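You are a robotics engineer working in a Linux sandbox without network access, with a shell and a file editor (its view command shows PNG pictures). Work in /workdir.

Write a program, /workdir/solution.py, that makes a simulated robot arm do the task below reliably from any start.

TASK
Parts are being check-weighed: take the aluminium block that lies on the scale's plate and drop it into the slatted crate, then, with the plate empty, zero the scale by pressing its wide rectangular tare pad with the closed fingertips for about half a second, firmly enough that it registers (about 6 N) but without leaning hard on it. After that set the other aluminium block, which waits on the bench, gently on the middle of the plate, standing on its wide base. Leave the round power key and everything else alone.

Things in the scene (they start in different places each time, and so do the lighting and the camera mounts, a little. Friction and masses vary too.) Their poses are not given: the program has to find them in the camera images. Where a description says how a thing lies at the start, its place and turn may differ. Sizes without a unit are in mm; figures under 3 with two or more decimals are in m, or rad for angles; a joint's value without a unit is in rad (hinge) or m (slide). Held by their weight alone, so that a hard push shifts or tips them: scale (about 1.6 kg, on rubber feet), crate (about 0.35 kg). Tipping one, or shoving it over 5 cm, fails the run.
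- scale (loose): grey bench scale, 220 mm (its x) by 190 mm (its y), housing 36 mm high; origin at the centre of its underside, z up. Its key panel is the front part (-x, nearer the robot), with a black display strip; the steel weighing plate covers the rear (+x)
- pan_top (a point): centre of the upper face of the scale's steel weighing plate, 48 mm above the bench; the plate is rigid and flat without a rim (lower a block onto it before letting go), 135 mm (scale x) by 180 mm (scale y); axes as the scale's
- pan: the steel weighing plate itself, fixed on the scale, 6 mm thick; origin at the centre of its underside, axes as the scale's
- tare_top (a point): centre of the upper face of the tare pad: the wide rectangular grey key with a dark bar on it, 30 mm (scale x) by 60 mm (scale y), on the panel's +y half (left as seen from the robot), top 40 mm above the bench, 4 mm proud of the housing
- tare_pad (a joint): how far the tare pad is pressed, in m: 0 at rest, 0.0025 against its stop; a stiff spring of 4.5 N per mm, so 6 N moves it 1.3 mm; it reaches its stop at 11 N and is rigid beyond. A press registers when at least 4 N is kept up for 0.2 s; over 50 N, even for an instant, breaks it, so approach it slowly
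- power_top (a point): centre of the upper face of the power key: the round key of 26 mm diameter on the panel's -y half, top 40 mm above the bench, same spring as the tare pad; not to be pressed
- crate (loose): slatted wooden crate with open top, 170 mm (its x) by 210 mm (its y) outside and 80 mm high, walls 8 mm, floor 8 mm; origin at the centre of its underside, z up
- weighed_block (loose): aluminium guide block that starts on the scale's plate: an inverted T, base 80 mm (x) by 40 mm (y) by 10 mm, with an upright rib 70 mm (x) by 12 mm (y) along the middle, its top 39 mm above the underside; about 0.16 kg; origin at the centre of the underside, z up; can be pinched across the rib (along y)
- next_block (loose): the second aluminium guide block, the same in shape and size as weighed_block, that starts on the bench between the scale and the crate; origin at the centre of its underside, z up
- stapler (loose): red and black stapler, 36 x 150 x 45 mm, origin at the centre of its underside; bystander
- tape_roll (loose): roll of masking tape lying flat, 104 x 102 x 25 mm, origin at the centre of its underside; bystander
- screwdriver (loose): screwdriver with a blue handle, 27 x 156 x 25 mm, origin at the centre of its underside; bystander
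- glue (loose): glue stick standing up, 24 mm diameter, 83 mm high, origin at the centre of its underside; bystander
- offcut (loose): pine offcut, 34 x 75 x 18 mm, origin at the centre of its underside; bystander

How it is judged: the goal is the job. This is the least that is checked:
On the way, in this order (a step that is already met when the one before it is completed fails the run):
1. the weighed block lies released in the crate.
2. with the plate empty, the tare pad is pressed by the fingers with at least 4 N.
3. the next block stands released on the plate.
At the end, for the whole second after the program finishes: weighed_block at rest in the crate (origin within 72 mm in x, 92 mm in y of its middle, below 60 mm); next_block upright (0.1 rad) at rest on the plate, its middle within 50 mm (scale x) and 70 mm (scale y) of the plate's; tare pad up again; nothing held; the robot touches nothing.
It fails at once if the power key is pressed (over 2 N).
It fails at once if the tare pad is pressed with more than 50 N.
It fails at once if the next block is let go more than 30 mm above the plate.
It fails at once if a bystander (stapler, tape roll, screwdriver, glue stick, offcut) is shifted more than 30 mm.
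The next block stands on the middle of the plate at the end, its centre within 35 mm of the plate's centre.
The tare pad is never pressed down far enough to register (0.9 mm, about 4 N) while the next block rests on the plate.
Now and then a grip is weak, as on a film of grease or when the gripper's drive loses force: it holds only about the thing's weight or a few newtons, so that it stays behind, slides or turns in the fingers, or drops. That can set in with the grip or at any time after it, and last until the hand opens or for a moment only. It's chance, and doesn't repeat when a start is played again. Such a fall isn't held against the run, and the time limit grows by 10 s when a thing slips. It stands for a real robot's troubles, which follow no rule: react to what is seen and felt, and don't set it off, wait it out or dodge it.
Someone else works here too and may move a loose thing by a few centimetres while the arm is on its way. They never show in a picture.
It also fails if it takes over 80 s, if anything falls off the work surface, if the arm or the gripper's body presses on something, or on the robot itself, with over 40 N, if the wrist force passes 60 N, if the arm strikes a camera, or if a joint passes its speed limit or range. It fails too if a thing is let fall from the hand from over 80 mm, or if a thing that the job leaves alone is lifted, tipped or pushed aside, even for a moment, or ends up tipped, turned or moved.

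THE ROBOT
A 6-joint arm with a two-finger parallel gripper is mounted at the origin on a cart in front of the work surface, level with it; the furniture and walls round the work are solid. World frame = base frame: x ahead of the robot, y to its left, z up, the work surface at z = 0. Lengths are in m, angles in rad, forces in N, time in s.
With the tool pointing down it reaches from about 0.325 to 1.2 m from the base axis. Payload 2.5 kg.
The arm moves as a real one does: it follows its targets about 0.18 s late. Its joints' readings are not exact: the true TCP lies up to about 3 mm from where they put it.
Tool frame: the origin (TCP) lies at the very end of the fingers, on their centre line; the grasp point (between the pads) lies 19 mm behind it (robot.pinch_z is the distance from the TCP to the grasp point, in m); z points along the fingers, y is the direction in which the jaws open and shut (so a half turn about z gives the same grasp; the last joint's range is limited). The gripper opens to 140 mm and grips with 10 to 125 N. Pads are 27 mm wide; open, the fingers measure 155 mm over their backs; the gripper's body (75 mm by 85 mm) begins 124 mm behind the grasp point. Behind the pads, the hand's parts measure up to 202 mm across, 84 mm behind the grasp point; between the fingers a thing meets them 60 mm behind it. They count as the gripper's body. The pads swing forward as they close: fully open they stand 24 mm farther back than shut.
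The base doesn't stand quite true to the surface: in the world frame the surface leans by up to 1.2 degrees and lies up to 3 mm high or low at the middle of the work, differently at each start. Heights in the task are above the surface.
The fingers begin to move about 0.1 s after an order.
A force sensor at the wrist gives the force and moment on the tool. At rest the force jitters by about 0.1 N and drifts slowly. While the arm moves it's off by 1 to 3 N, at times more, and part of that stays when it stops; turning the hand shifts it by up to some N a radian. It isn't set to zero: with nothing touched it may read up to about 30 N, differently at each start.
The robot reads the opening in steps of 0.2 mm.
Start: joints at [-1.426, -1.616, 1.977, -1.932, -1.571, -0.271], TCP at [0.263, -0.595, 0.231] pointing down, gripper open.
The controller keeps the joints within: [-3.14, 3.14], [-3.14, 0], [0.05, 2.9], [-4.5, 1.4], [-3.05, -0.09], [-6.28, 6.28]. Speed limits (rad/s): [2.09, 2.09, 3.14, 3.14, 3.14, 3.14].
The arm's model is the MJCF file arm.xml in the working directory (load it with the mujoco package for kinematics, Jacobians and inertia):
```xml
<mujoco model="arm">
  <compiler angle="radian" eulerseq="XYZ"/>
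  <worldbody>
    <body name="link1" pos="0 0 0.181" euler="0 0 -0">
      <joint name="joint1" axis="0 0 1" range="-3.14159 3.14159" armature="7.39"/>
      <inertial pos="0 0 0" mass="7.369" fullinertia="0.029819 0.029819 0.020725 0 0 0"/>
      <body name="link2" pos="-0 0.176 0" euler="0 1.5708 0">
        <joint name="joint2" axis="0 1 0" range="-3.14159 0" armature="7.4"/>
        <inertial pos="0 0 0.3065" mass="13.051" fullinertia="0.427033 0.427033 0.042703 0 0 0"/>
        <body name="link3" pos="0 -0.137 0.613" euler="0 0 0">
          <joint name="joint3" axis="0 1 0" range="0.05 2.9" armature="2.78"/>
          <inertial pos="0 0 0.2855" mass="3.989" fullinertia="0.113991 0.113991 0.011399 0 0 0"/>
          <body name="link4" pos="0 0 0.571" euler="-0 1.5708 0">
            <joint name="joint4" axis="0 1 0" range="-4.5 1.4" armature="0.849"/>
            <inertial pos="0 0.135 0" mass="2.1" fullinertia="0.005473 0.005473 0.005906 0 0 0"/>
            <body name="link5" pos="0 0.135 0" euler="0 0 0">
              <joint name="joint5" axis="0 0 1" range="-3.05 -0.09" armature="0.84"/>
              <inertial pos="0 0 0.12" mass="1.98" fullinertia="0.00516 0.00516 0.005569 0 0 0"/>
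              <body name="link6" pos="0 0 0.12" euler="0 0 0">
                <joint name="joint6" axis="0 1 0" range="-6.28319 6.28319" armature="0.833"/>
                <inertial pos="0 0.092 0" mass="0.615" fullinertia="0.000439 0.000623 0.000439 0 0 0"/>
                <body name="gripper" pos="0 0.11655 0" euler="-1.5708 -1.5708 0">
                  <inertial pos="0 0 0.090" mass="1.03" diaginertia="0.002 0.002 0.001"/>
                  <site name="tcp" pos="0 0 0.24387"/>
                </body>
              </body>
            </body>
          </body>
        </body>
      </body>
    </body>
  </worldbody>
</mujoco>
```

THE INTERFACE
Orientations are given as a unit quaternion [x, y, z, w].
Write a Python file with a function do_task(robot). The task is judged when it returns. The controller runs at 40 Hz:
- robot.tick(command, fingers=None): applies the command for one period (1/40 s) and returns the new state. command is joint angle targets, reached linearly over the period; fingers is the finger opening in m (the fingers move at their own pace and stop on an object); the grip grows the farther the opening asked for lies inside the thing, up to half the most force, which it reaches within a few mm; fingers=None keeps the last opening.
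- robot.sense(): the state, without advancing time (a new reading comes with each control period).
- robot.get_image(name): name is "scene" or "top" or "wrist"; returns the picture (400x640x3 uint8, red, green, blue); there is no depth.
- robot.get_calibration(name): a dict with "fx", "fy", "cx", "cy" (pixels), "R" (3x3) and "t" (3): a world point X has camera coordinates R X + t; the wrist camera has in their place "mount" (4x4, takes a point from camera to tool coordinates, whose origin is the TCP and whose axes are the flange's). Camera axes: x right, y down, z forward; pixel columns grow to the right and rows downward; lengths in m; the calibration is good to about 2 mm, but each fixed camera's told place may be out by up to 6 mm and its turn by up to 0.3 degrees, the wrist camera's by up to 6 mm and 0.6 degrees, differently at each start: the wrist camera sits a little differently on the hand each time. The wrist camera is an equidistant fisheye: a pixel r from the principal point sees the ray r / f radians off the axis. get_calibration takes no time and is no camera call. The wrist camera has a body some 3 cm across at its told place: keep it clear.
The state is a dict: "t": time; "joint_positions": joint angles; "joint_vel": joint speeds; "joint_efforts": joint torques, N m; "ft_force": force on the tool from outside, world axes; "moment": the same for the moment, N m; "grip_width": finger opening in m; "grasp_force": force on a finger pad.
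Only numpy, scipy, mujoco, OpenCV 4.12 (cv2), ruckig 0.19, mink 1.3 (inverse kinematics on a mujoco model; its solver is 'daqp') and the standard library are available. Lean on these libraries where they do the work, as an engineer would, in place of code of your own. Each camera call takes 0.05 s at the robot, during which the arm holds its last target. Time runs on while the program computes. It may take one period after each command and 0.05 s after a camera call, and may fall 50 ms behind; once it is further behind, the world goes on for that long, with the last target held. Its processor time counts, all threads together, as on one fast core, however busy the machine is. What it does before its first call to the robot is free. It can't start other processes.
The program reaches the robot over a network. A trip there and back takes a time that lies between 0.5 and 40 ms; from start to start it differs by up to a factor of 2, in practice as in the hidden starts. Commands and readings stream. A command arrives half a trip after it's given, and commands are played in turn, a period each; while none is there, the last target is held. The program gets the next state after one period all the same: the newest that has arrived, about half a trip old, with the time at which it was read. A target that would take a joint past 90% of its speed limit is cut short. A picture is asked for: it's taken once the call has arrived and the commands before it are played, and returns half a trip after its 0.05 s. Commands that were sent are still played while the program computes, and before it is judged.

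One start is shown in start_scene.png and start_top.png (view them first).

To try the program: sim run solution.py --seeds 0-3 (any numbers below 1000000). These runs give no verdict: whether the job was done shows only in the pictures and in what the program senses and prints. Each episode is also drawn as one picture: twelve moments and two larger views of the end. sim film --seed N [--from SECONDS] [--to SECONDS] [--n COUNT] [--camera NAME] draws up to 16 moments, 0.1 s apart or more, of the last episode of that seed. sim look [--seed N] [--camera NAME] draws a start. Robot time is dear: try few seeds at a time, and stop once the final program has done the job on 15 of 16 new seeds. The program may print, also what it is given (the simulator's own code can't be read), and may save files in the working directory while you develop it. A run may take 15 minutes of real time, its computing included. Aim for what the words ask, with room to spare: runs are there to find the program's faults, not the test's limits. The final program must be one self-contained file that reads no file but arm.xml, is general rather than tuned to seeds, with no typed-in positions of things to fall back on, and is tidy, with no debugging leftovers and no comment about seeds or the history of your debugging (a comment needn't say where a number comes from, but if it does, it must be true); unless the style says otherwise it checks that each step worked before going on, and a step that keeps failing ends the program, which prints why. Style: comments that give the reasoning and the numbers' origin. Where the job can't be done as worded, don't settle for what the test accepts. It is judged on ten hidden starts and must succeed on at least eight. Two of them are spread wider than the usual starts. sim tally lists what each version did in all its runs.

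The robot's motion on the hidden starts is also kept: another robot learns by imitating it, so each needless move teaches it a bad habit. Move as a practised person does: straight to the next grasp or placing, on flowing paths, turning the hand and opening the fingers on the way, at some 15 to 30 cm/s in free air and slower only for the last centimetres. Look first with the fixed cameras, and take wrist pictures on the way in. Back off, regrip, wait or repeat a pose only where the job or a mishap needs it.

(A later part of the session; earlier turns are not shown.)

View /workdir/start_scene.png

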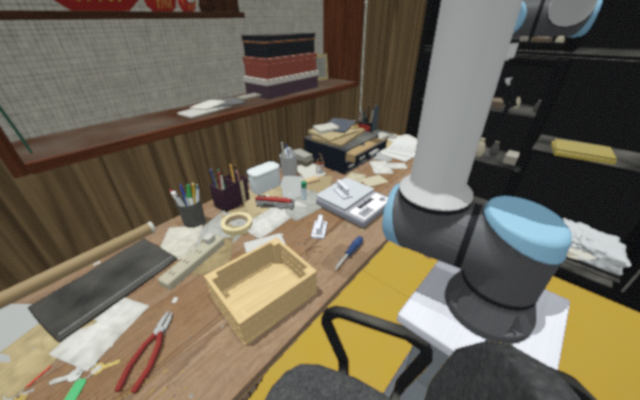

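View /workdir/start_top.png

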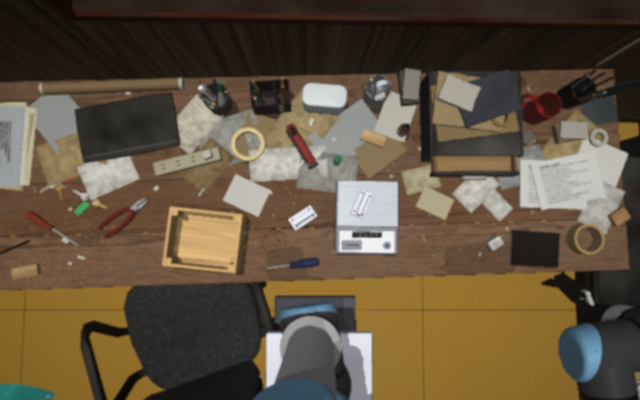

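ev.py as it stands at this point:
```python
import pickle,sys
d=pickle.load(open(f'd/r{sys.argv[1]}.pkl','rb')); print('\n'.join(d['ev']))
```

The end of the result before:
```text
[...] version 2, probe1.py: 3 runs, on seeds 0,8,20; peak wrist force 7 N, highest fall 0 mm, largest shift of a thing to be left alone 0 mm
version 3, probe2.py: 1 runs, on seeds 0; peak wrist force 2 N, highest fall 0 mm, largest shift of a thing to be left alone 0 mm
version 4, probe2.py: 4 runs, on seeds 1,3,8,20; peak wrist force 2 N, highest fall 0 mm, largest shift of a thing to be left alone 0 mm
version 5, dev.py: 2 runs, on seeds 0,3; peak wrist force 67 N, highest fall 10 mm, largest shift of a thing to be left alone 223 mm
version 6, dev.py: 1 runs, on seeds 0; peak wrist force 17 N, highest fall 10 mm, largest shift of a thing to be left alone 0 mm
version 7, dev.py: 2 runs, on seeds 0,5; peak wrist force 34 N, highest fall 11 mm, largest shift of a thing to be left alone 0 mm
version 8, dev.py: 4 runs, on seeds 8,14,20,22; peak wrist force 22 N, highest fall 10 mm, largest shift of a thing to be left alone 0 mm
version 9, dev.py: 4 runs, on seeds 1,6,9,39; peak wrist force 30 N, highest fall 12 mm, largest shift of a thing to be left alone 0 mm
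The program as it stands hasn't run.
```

```bash
cd /workdir && cat -n solution.py | sed -n '654,686p;896,1250p'
```

```bash
cd /workdir && python3 ev.py 39; cp solution.py v9.py
```

```text
   654	        return self.reader.get_transform_frame_to_world("tcp", "site").as_matrix()
   655	
   656	    def command(self, target):
   657	        """Spend one period going to these hand coordinates."""
   658	        self.task.set_target(mink.SE3.from_matrix(pose_of(target)))
   659	        for _ in range(2):
   660	            self.solver.integrate_inplace(mink.solve_ik(self.solver, [self.task], 1.0, "daqp", 1e-6, limits=self.limits), 1.0)
   661	        self.velocity, self.target = (target - self.target)[:3] / PERIOD, np.array(target)
   662	        self.state = self.robot.tick(self.solver.q, self.opening)
   663	        self.forces.append(self.state["ft_force"])
   664	
   665	    def hold(self, seconds, until=lambda: False):
   666	        for _ in range(round(seconds / PERIOD)):
   667	            if until():
   668	                break
   669	            self.command(self.target)
   670	
   671	    def resting_force(self):
   672	        """The sensor's zero. It wanders, so it is taken from the readings 0.1 to 0.3 s ago."""
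   673	        return np.median(self.forces[-12:][:8], axis=0)
   674	
   675	    def look(self):
   676	        """A wrist picture with the hand hidden, and the hand's pose when it was taken."""
   677	        before = self.robot.sense()
   678	        image = self.robot.get_image("wrist")
   679	        self.state = after = self.robot.sense()
   680	        # It shows the start of the call's 0.05 s: so timed, pictures taken moving and still agree.
   681	        back = min(0.05 / max(after["t"] - before["t"], 1e-6), 1)
   682	        tcp = self.tcp(after["joint_positions"] + back * (before["joint_positions"] - after["joint_positions"]))
   683	        view = View(image, self.lens, tcp @ self.mount)
   684	        view.hide(tcp, finger_boxes(after["grip_width"]) + [box((-18, 18), (-60, 60), (-190, -148))])
   685	        return view, tcp
   686	
   896	
   897	    def aim(self, poses, costs, keep, where, opening=None):
   898	        """The best of these poses, for fingers at this opening or else holding a block and letting it go."""
   899	        points = hand_points(self.width + RELEASE if opening is None else opening, self.held)
   900	        k = self.space().choose(poses, costs + self.turning(poses), lambda _: points, keep)
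   901	        if k is None:
   902	            raise Mishap(f"{where} is out of reach")
   903	        return k, poses[k], self.width - LIGHT_SQUEEZE if opening is None else opening
   904	
   905	    def aim_crate(self, keep):
   906	        """Let go low, near the crate's middle, with the block as level as the hand's reach allows."""
   907	        heading, lean, short, fall = table(np.arange(18) * np.pi / 9, np.radians(np.arange(0, 61, 6)),
   908	                                           (0, 0.02, 0.035, 0.05), (0.012, 0.025, 0.04))
   909	        hand = leaning(heading, lean)
   910	        block = hand @ self.held[:3, :3]
   911	        middle = self.crate.pose[:3, 3] + 0.008 * Z - short[:, None] * self.space().left
   912	        middle[:, 2] += fall - ((BLOCK_SKIN - BLOCK_MIDDLE) @ block[:, 2].T).min(0)
   913	        poses = frame(middle - hand @ apply(self.held, BLOCK_MIDDLE), hand)
   914	        tipped = np.arccos(np.clip(block[:, 2, 2], -1, 1))
   915	        return self.aim(poses, 1.2 * tipped + 12 * fall + 6 * short, keep, "the crate")
   916	
   917	    def aim_pad(self, keep):
   918	        """The fingertips' lowest edge over the tare pad, if need be up to 20 mm towards its nearer end."""
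   919	        heading, lean, short = table(np.arange(24) * np.pi / 12, np.r_[0, np.radians(np.arange(10, 75, 4))], (0, 0.007, 0.014, 0.02))
   920	        hand = leaning(heading, lean)
   921	        touch = apply(self.scale.pose, TARE_TOP + HOVER * Z - short[:, None] * Y)
   922	        poses = frame(touch + PAD_HALF * hand[:, :, 0] * (lean > 0)[:, None], hand)
   923	        away = hand[:, :, 0] @ unit(TARE_TOP * (1, 1, 0))  # with the camera off the scale, the hand hides it
   924	        return self.aim(poses, 25 * short + 0.3 * away * (lean == 0), keep, "the tare pad", 0.0)
   925	
   926	    def aim_plate(self, keep):
   927	        """The block level over the plate's middle, if need be up to 24 mm short of it."""
   928	        heading, short = table(np.arange(72) * np.pi / 36, (0, 0.006, 0.012, 0.018, 0.024))
   929	        spots = frame(apply(self.scale.pose, PLATE_TOP + HOVER * Z) - short[:, None] * self.space().left,
   930	                      self.bench[:3, :3] @ turn(heading[:, None] * Z))
   931	        return self.aim(spots @ inverse(self.held), 25 * short, keep, "the plate's middle")
   932	
   933	    def aim_bench(self, lay, keep):
   934	        """A place on the bench, near where the block lay, from which a grasp that serves the plate is possible."""
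   935	        space = self.space()
   936	        between = (self.scale.pose[:3, 3] + self.crate.pose[:3, 3]) / 2
   937	        flat = turn(-np.arctan2(lay[1, 0], lay[0, 0]) * Z) @ lay[:3, :3] if lay[2, 2] < 0.9 else np.eye(3)
   938	        spots = np.array([self.standing(place, turn(heading * Z) @ rest, HOVER - (BLOCK_SKIN @ rest[2]).min())
   939	                          for rest in (np.eye(3), flat) for heading in np.arange(12) * np.pi / 6
   940	                          for place in (lay[:3, 3], between, between + 0.05 * Y, between - 0.05 * Y, between + 0.06 * X)])
   941	        poses = spots @ inverse(self.held)
   942	        costs = 4 * np.linalg.norm(spots[:, :3, 3] - lay[:3, 3], axis=1) + 2 * (spots[:, 2, 2] < 0.9)
   943	        for _ in range(25):
   944	            choice = self.aim(poses, costs, keep, "a free place on the bench")
   945	            k = choice[0]
   946	            grasp = self.choose_grasp(space, self.next, frame(-HOVER * Z) @ spots[k])
   947	            if grasp is not None and self.serves_plate(space)[grasp]:
   948	                return choice
   949	            costs[k] = np.inf
   950	        raise Mishap("no place on the bench allows a grasp that reaches the plate")
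   951	
   952	    def aim_look(self, position, distance, keep):
   953	        """The hand pointing at a place from this far away."""
   954	        hand = leaning(*table(np.arange(12) * np.pi / 6, np.radians(np.arange(0, 61, 10))))
   955	        return self.aim(frame(position - distance * hand[:, :, 2], hand), 0, keep, "a place to look from", self.arm.opening)
   956	
   957	    # ---- acting
   958	
   959	    def step(self, target):
   960	        """One period of motion, with a feel for the load."""
   961	        arm = self.arm
   962	        arm.command(target)
   963	        # However weak the grip, the pads feel something as long as the block is between them.
   964	        self.unfelt = self.unfelt + 1 if arm.state["grasp_force"] < 0.05 else 0
   965	        if self.load and (arm.state["grip_width"] < self.width - 0.005 or self.unfelt > 2):
   966	            self.halt()
   967	            block = self.let_go()
   968	            block.pose, block.lost = self.levelled(block.pose, self.supports(block.pose[:3, 3], 0)[-1]), True
   969	            raise Mishap(f"the {block.name} slipped out of the fingers")
   970	
   971	    def halt(self):
   972	        """Stop as soon as the arm can, above all if it is on its way down."""
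   973	        arm = self.arm
   974	        if arm.velocity[2] < 0 or arm.target[2] < arm.tcp()[2, 3]:
   975	            arm.command(coordinates_of(frame(0.008 * Z) @ arm.tcp(), arm.target[5]))
   976	
   977	    def travel(self, aim, target, creep=False):
   978	        """Go where aim says, and return its last choice. aim(earlier choice) gives (choice, pose, opening).
   979	
   980	        If there is a target it is watched on the way, and the goal follows it. With creep the move ends
   981	        at creeping speed instead of at rest.
   982	        """
   983	        arm = self.arm
   984	        choice, pose, opening = aim(None)
   985	        while True:
   986	            goal = coordinates_of(pose, arm.target[5])
   987	            distances, path = self.space().route(arm.target, goal, hand_points(max(arm.opening, opening), self.held))
   988	            length = distances[-1]
   989	            pictures = [left for left in LOOKS if target and (left < length - 0.09 or left == LOOKS[-1])]
   990	            along, correction = Ramp([SPEED], 2.5, 20), Ramp([0.12] * 3 + [0.4, 0.4, 0.8], 5, 40)
   991	            along.input.current_velocity = [np.clip(arm.velocity @ unit((path[1] - path[0])[:3]), 0, SPEED)]
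   992	            along.input.target_velocity = [CREEP * creep]
   993	            shift, hurry = np.zeros(6), 0
   994	            while True:
   995	                gone, left = along.position[0], length - along.position[0]
   996	                # A picture holds the target for three periods. Six periods at one and a half times the
   997	                # pace, around it, make that up, and the arm's own lag evens out the rest.
   998	                if hurry == 0 and pictures and left <= pictures[0]:
   999	                    hurry = 6
  1000	                if hurry == 3:
  1001	                    pictures.pop(0)
  1002	                    self.watch(target)
  1003	                    if not pictures and target.shape is BLOCK and arm.state["t"] - target.seen_at > 1.0:
  1004	                        target.lost = True  # going down on a guess could land a finger on the rib
  1005	                        raise Mishap(f"the {target.name} isn't seen where it should be")
  1006	                    choice, pose, opening = aim(choice)
  1007	                    shift = coordinates_of(pose, goal[5]) - goal
  1008	                    if np.linalg.norm(shift[:3]) > 0.045 or abs(shift[3:]).max() > 0.3:
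  1009	                        break  # too far from the planned arc to trust its clearance: plan anew
  1010	                # The fingers change once clear of what they have left; a grip is eased only at the very end.
  1011	                if (left < 0.015) if self.load else (gone > min(0.09, length - 0.06)):
  1012	                    arm.opening = opening
  1013	                # While a large correction is under way the hand stays above the things' tops.
  1014	                waiting = np.linalg.norm((shift - correction.position) * (1, 1, 1, 0.04, 0.04, 0.04)) > 0.008
  1015	                along.input.max_velocity = [SPEED if left > 0.11 else CLOSE_SPEED]
  1016	                along.step([length - 0.04 * waiting], 3 if hurry else 2)
  1017	                correction.step(shift)
  1018	                hurry = max(hurry - 1, 0)
  1019	                self.step(correction.position + [np.interp(along.position[0], distances, column) for column in path.T])
  1020	                # 15 N is five times the sensor's error in motion. Contact at either end is no bump.
  1021	                if gone > 0.08 and not (creep and left < 0.01) and np.linalg.norm(arm.forces[-1] - arm.resting_force()) > 15:
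  1022	                    self.halt()
  1023	                    raise Mishap("the hand ran into something")
  1024	                if along.done and not waiting and not hurry and (creep or correction.done):
  1025	                    return choice
  1026	
  1027	    def touch_down(self, depth):
  1028	        """Creep down until something pushes back; returns the force sensor's zero from just before."""
  1029	        arm, start = self.arm, self.arm.target[2]
  1030	        while start - arm.target[2] < depth:
  1031	            self.step(arm.target - CREEP * PERIOD * np.eye(6)[2])
  1032	            zero = arm.resting_force()
  1033	            height = arm.tcp()[2, 3]
  1034	            if (arm.forces[-1] - zero)[2] > (1.5 if height < start else 12 if self.load else 3):
  1035	                arm.target[2] = height + 0.0003  # the target ran ahead by the arm's lag
  1036	                return zero
  1037	        raise Mishap("nothing was felt where the surface should be")
  1038	
  1039	    def pick(self, block):
  1040	        arm = self.arm
  1041	        k = self.travel(functools.partial(self.aim_grasp, block), block)
  1042	        # The arm all but settles in the 0.25 s that the fingers take to arrive. The last bit of its way
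  1043	        # down is taken back, or it would press the gripped block onto its support.
  1044	        arm.target[2] += 0.0006
  1045	        width = GRASPS.width[k]
  1046	        for _ in range(2):
  1047	            arm.opening = width - FULL_SQUEEZE
  1048	            arm.hold(0.7, until=lambda: arm.state["grasp_force"] > 25 and arm.state["grip_width"] < width + 0.002)
  1049	            gap, force = arm.state["grip_width"], arm.state["grasp_force"]
  1050	            if force > 10 and abs(gap - width) < 0.004:
  1051	                self.load, self.held, self.width, block.pose = block, GRASPS.held[k], width, None
  1052	                return
  1053	            arm.opening = GRASPS.opening[k]
  1054	            arm.hold(0.3)
  1055	            if abs(gap - width) >= 0.004:  # a merely weak grip is worth a second squeeze on the spot
  1056	                break
  1057	        raise Mishap(f"a poor grip on the {block.name}: {1000 * gap:.0f} mm, {force:.0f} N")
  1058	
  1059	    def let_go(self):
  1060	        """Open the fingers by 25 mm; returns the block, noted where the hand had it."""
  1061	        arm, block = self.arm, self.load
  1062	        block.pose, block.height, self.load, self.held = arm.tcp() @ self.held, None, None, None
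  1063	        arm.opening = self.width + RELEASE
  1064	        arm.hold(0.5, until=lambda: arm.state["grip_width"] > self.width + 0.015)
  1065	        return block
  1066	
  1067	    def set_down(self, aim, target):
  1068	        self.travel(aim, target, creep=True)
  1069	        self.touch_down(HOVER + 0.015)
  1070	        self.let_go()
  1071	
  1072	    def clear_plate(self):
  1073	        block = self.weighed
  1074	        if block.lost:
  1075	            self.recover(block)
  1076	        if self.cleared:
  1077	            return
  1078	        if not self.load:
  1079	            self.pick(block)
  1080	        self.travel(self.aim_crate, self.crate)
  1081	        self.let_go()
  1082	        if not self.crate_holds_metal(self.arm.look()[0]):
  1083	            block.lost = True
  1084	            raise Mishap("the weighed block isn't to be seen in the crate")
  1085	
  1086	    def tare(self):
  1087	        arm = self.arm
  1088	        self.travel(self.aim_pad, self.scale, creep=True)
  1089	        zero = self.touch_down(HOVER + 0.008)
  1090	        pressed = 0.0
  1091	        for _ in range(round(2 / PERIOD)):
  1092	            force = (arm.forces[-1] - zero)[2]
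  1093	            pressed = pressed + PERIOD if force > 4.8 else 0.0  # 4 N register; the rest is for the zero's error
  1094	            if pressed >= 0.37:  # the arm's lag adds a little
  1095	                return
  1096	            target = arm.target.copy()
  1097	            target[2] = arm.tcp()[2, 3] + (force - PRESS) / PAD_STIFFNESS - PRESS / ARM_STIFFNESS
  1098	            arm.command(target)
  1099	        raise Mishap("the press on the tare pad didn't hold")
  1100	
  1101	    def load_plate(self):
  1102	        block = self.next
  1103	        if block.lost:
  1104	            self.recover(block)
  1105	        if not self.load:
  1106	            if self.off_centre(block) < 0.03:
  1107	                return self.withdraw()
  1108	            self.lay = block.pose
  1109	            self.pick(block)
  1110	        try:
  1111	            self.aim_plate(None)
  1112	        except Mishap:
  1113	            choice = self.aim_bench(self.lay, None)
  1114	            self.set_down(lambda _: choice, None)
  1115	            raise Mishap("the next block was set down for a grasp that reaches the plate") from None
  1116	        self.set_down(self.aim_plate, self.scale)
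  1117	        self.withdraw()
  1118	        placed = self.arm.state["t"]
  1119	        self.watch(block)
  1120	        block.lost = block.seen_at < placed
  1121	        if block.lost or self.off_centre(block) > 0.03:
  1122	            raise Mishap("the next block isn't seen upright on the plate's middle")
  1123	
  1124	    def withdraw(self):
  1125	        """Back off by 7 cm along the line of approach, and come to rest."""
  1126	        start, ramp = self.arm.target.copy(), Ramp([0.2], 3.5, 28)
  1127	        away = np.r_[unit(Z - pose_of(start)[:3, 2]), 0, 0, 0]
  1128	        while not ramp.done:
  1129	            ramp.step([0.07])
  1130	            self.arm.command(start + ramp.position[0] * away)
  1131	
  1132	    def run(self):
  1133	        for name, step in (("clearing the plate", self.clear_plate), ("taring", self.tare), ("loading the plate", self.load_plate)):
  1134	            for _ in range(TRIES):
  1135	                try:
  1136	                    step()
  1137	                    break
  1138	                except Mishap as mishap:
  1139	                    print(f"{name}, at {self.arm.state['t']:.1f} s: {mishap}")
  1140	            else:
  1141	                raise Mishap(f"{name} failed {TRIES} times")
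  1142	
  1143	
  1144	def do_task(robot):
  1145	    try:
  1146	        job = Job(robot)
  1147	        job.run()
  1148	        print(f"done: the next block stands {1000 * job.off_centre(job.next):.0f} mm from the plate's middle")
  1149	    except Mishap as mishap:
  1150	        print(f"gave up: {mishap}")
```

```text
0.00 up [-0.928 -0.759] limit -0.224 tipshift [2.184 1.532 3.195] 0.9
0.00 top scale [458.8 307.9   0.5] yaw -6 tilt 1
0.00 top crate [ 500.9 -119.1    0.5] yaw -8 tilt 1
0.00 top weighed block [488.3 284.4  49.1] yaw -51 tilt 1
0.00 top next block [453.8  80.2  -1.8] yaw 27 tilt 1
      route L=1.17 top=0.231 36ms
2.11    track crate [0.76] 0.76 [ 498.5 -119.4   -0. ] yaw -8 tilt 1 12ms
2.11  watch weighed block 23ms tcp [ 339.3 -311.   201.1] yaw -7 tilt 16
3.78    track scale [0.78] 0.78 [458.1 309.7   4. ] yaw -5 tilt 1 11ms
3.78    track weighed block [0.68] 0.68 [486.3 285.8  52.2] yaw -51 tilt 1 12ms
3.78    track next block [0.65] 0.65 [455.   80.8   1. ] yaw 27 tilt 1 8ms
3.78  watch weighed block 38ms tcp [438.1  57.3 162.1] yaw 60 tilt 38
4.38    track scale [0.79] 0.79 [459.5 307.    4. ] yaw -6 tilt 1 8ms
4.38    track weighed block [0.58, 0.58, 0.35] 0.58 [487.4 282.9  52.1] yaw -52 tilt 1 40ms
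4.38  watch weighed block 57ms tcp [470.8 186.9 151.8] yaw 86 tilt 48
4.67    track scale [0.8] 0.8 [459.6 306.7   4. ] yaw -6 tilt 1 16ms
4.67    track weighed block [0.59, 0.59, 0.37] 0.59 [487.5 282.5  52.2] yaw -51 tilt 1 64ms
4.67  watch weighed block 95ms tcp [486.  247.6 138.8] yaw 103 tilt 53
5.22 ARRIVED 2405 [482.1 296.7  78.4] yaw 110 tilt 55 slack 33
5.59 PICKED 0.009682 61.6108816447354
      route L=0.58 top=0.154 40ms
6.88    track scale [0.78] 0.78 [459.9 306.4   3.1] yaw -6 tilt 1 12ms
6.88  watch crate 25ms tcp [499.  100.4 153.6] yaw 106 tilt 52
7.50    track next block [0.71] 0.71 [454.9  77.2   0.1] yaw 26 tilt 1 11ms
7.50  watch crate 18ms tcp [503.  -73.5 153.6] yaw 102 tilt 49
7.79    track crate [0.66] 0.66 [ 498.5 -119.4   -0. ] yaw -8 tilt 1 8ms
7.79    track next block [0.67] 0.67 [454.5  77.2   0. ] yaw 26 tilt 1 8ms
7.79  watch crate 26ms tcp [ 501.9 -124.7  123.1] yaw 100 tilt 48
8.34 ARRIVED 756 [ 495.6 -102.9   48.9] yaw 100 tilt 48 slack 411
8.61 METAL 3892
      route L=0.62 top=0.129 36ms
10.07    track scale [0.76] 0.76 [459.2 306.9   2.5] yaw -6 tilt 1 8ms
10.07  watch scale 15ms tcp [447.7  75.7 129.3] yaw 95 tilt 49
10.68    track scale [0.78] 0.78 [459.4 307.9   3.5] yaw -6 tilt 1 15ms
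10.68  watch scale 25ms tcp [405.2 240.6 127.9] yaw 92 tilt 49
10.97    track scale [0.75] 0.75 [459.4 307.9   3.5] yaw -6 tilt 1 8ms
10.97  watch scale 19ms tcp [387.8 314.2 118.7] yaw 91 tilt 50
11.49 ARRIVED 476 [379.2 367.9  59.2] yaw 90 tilt 50 slack 0
12.12 TOUCH mm above expected 1.8
      route L=0.40 top=0.093 8ms
13.93    track scale [0.79] 0.79 [458.9 307.3   3.5] yaw -6 tilt 1 12ms
13.93  watch next block 26ms tcp [422.1 167.9  90.5] yaw 76 tilt 44
14.22    track scale [0.78] 0.78 [458.4 307.9   2.5] yaw -6 tilt 1 7ms
14.22    track next block [0.75] 0.75 [453.6  78.8  -0.4] yaw 26 tilt 1 8ms
14.22  watch next block 21ms tcp [440.   94.6  84.2] yaw 70 tilt 42
      route L=0.26 top=0.104 8ms
15.02    track scale [0.79] 0.79 [458.1 308.2   3.6] yaw -6 tilt 1 8ms
15.02    track next block [0.72] 0.72 [453.2  78.9   0.7] yaw 26 tilt 1 8ms
15.02  watch next block 22ms tcp [448.3  72.9  94.5] yaw 50 tilt 26
      route L=0.35 top=0.125 4ms
16.11    track scale [0.79] 0.79 [459.  307.7   3.2] yaw -6 tilt 1 12ms
16.11    track next block [0.71] 0.71 [454.1  78.6   0.2] yaw 26 tilt 1 12ms
16.11  watch next block 50ms tcp [454.5  67.  104.8] yaw 85 tilt 30
16.40    track scale [0.78] 0.78 [459.9 307.9   2.6] yaw -6 tilt 1 8ms
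16.40    track next block [0.64] 0.64 [454.5  78.9  -0.3] yaw 26 tilt 1 16ms
16.40  watch next block 30ms tcp [457.8  66.8  86.4] yaw 107 tilt 37
      route L=0.20 top=0.099 8ms
17.27    track scale [0.78] 0.78 [459.9 308.6   3.7] yaw -6 tilt 1 12ms
17.27    track next block [0.73] 0.73 [454.8  79.3   0.6] yaw 26 tilt 1 12ms
17.27  watch next block 30ms tcp [453.4  78.1  75.6] yaw 116 tilt 14
      route L=0.17 top=0.079 8ms
18.02    track scale [0.79] 0.79 [460.1 308.5   3. ] yaw -6 tilt 1 5ms
18.02    track next block [0.7] 0.7 [455.1  78.9   0.2] yaw 26 tilt 1 8ms
18.02  watch next block 24ms tcp [450.2  85.4  71.6] yaw 117 tilt 29
18.52 ARRIVED 2790 [450.9  86.7  20.4] yaw 117 tilt 40 slack 174
18.82 PICKED 0.06695 60.23155110888183
      route L=0.34 top=0.133 4ms
19.88    track scale [0.79] 0.79 [459.5 307.9   3.8] yaw -6 tilt 1 12ms
19.88  watch scale 24ms tcp [479.  189.6 105.6] yaw 97 tilt 40
20.18    track scale [0.8] 0.8 [458.9 307.5   4.3] yaw -6 tilt 1 15ms
20.18  watch scale 24ms tcp [490.9 254.  125.6] yaw 86 tilt 40
20.73 ARRIVED 351 [497.7 305.5  79.3] yaw 81 tilt 41 slack 1
21.35 TOUCH mm above expected 1.6
22.39    track scale [0.8] 0.8 [458.9 307.5   4.3] yaw -6 tilt 1 8ms
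22.39    track next block [0.62] 0.62 [497.  296.3  54.4] yaw -10 tilt 1 8ms
22.39  watch next block 23ms tcp [493.9 283.3 135.7] yaw 81 tilt 41
```

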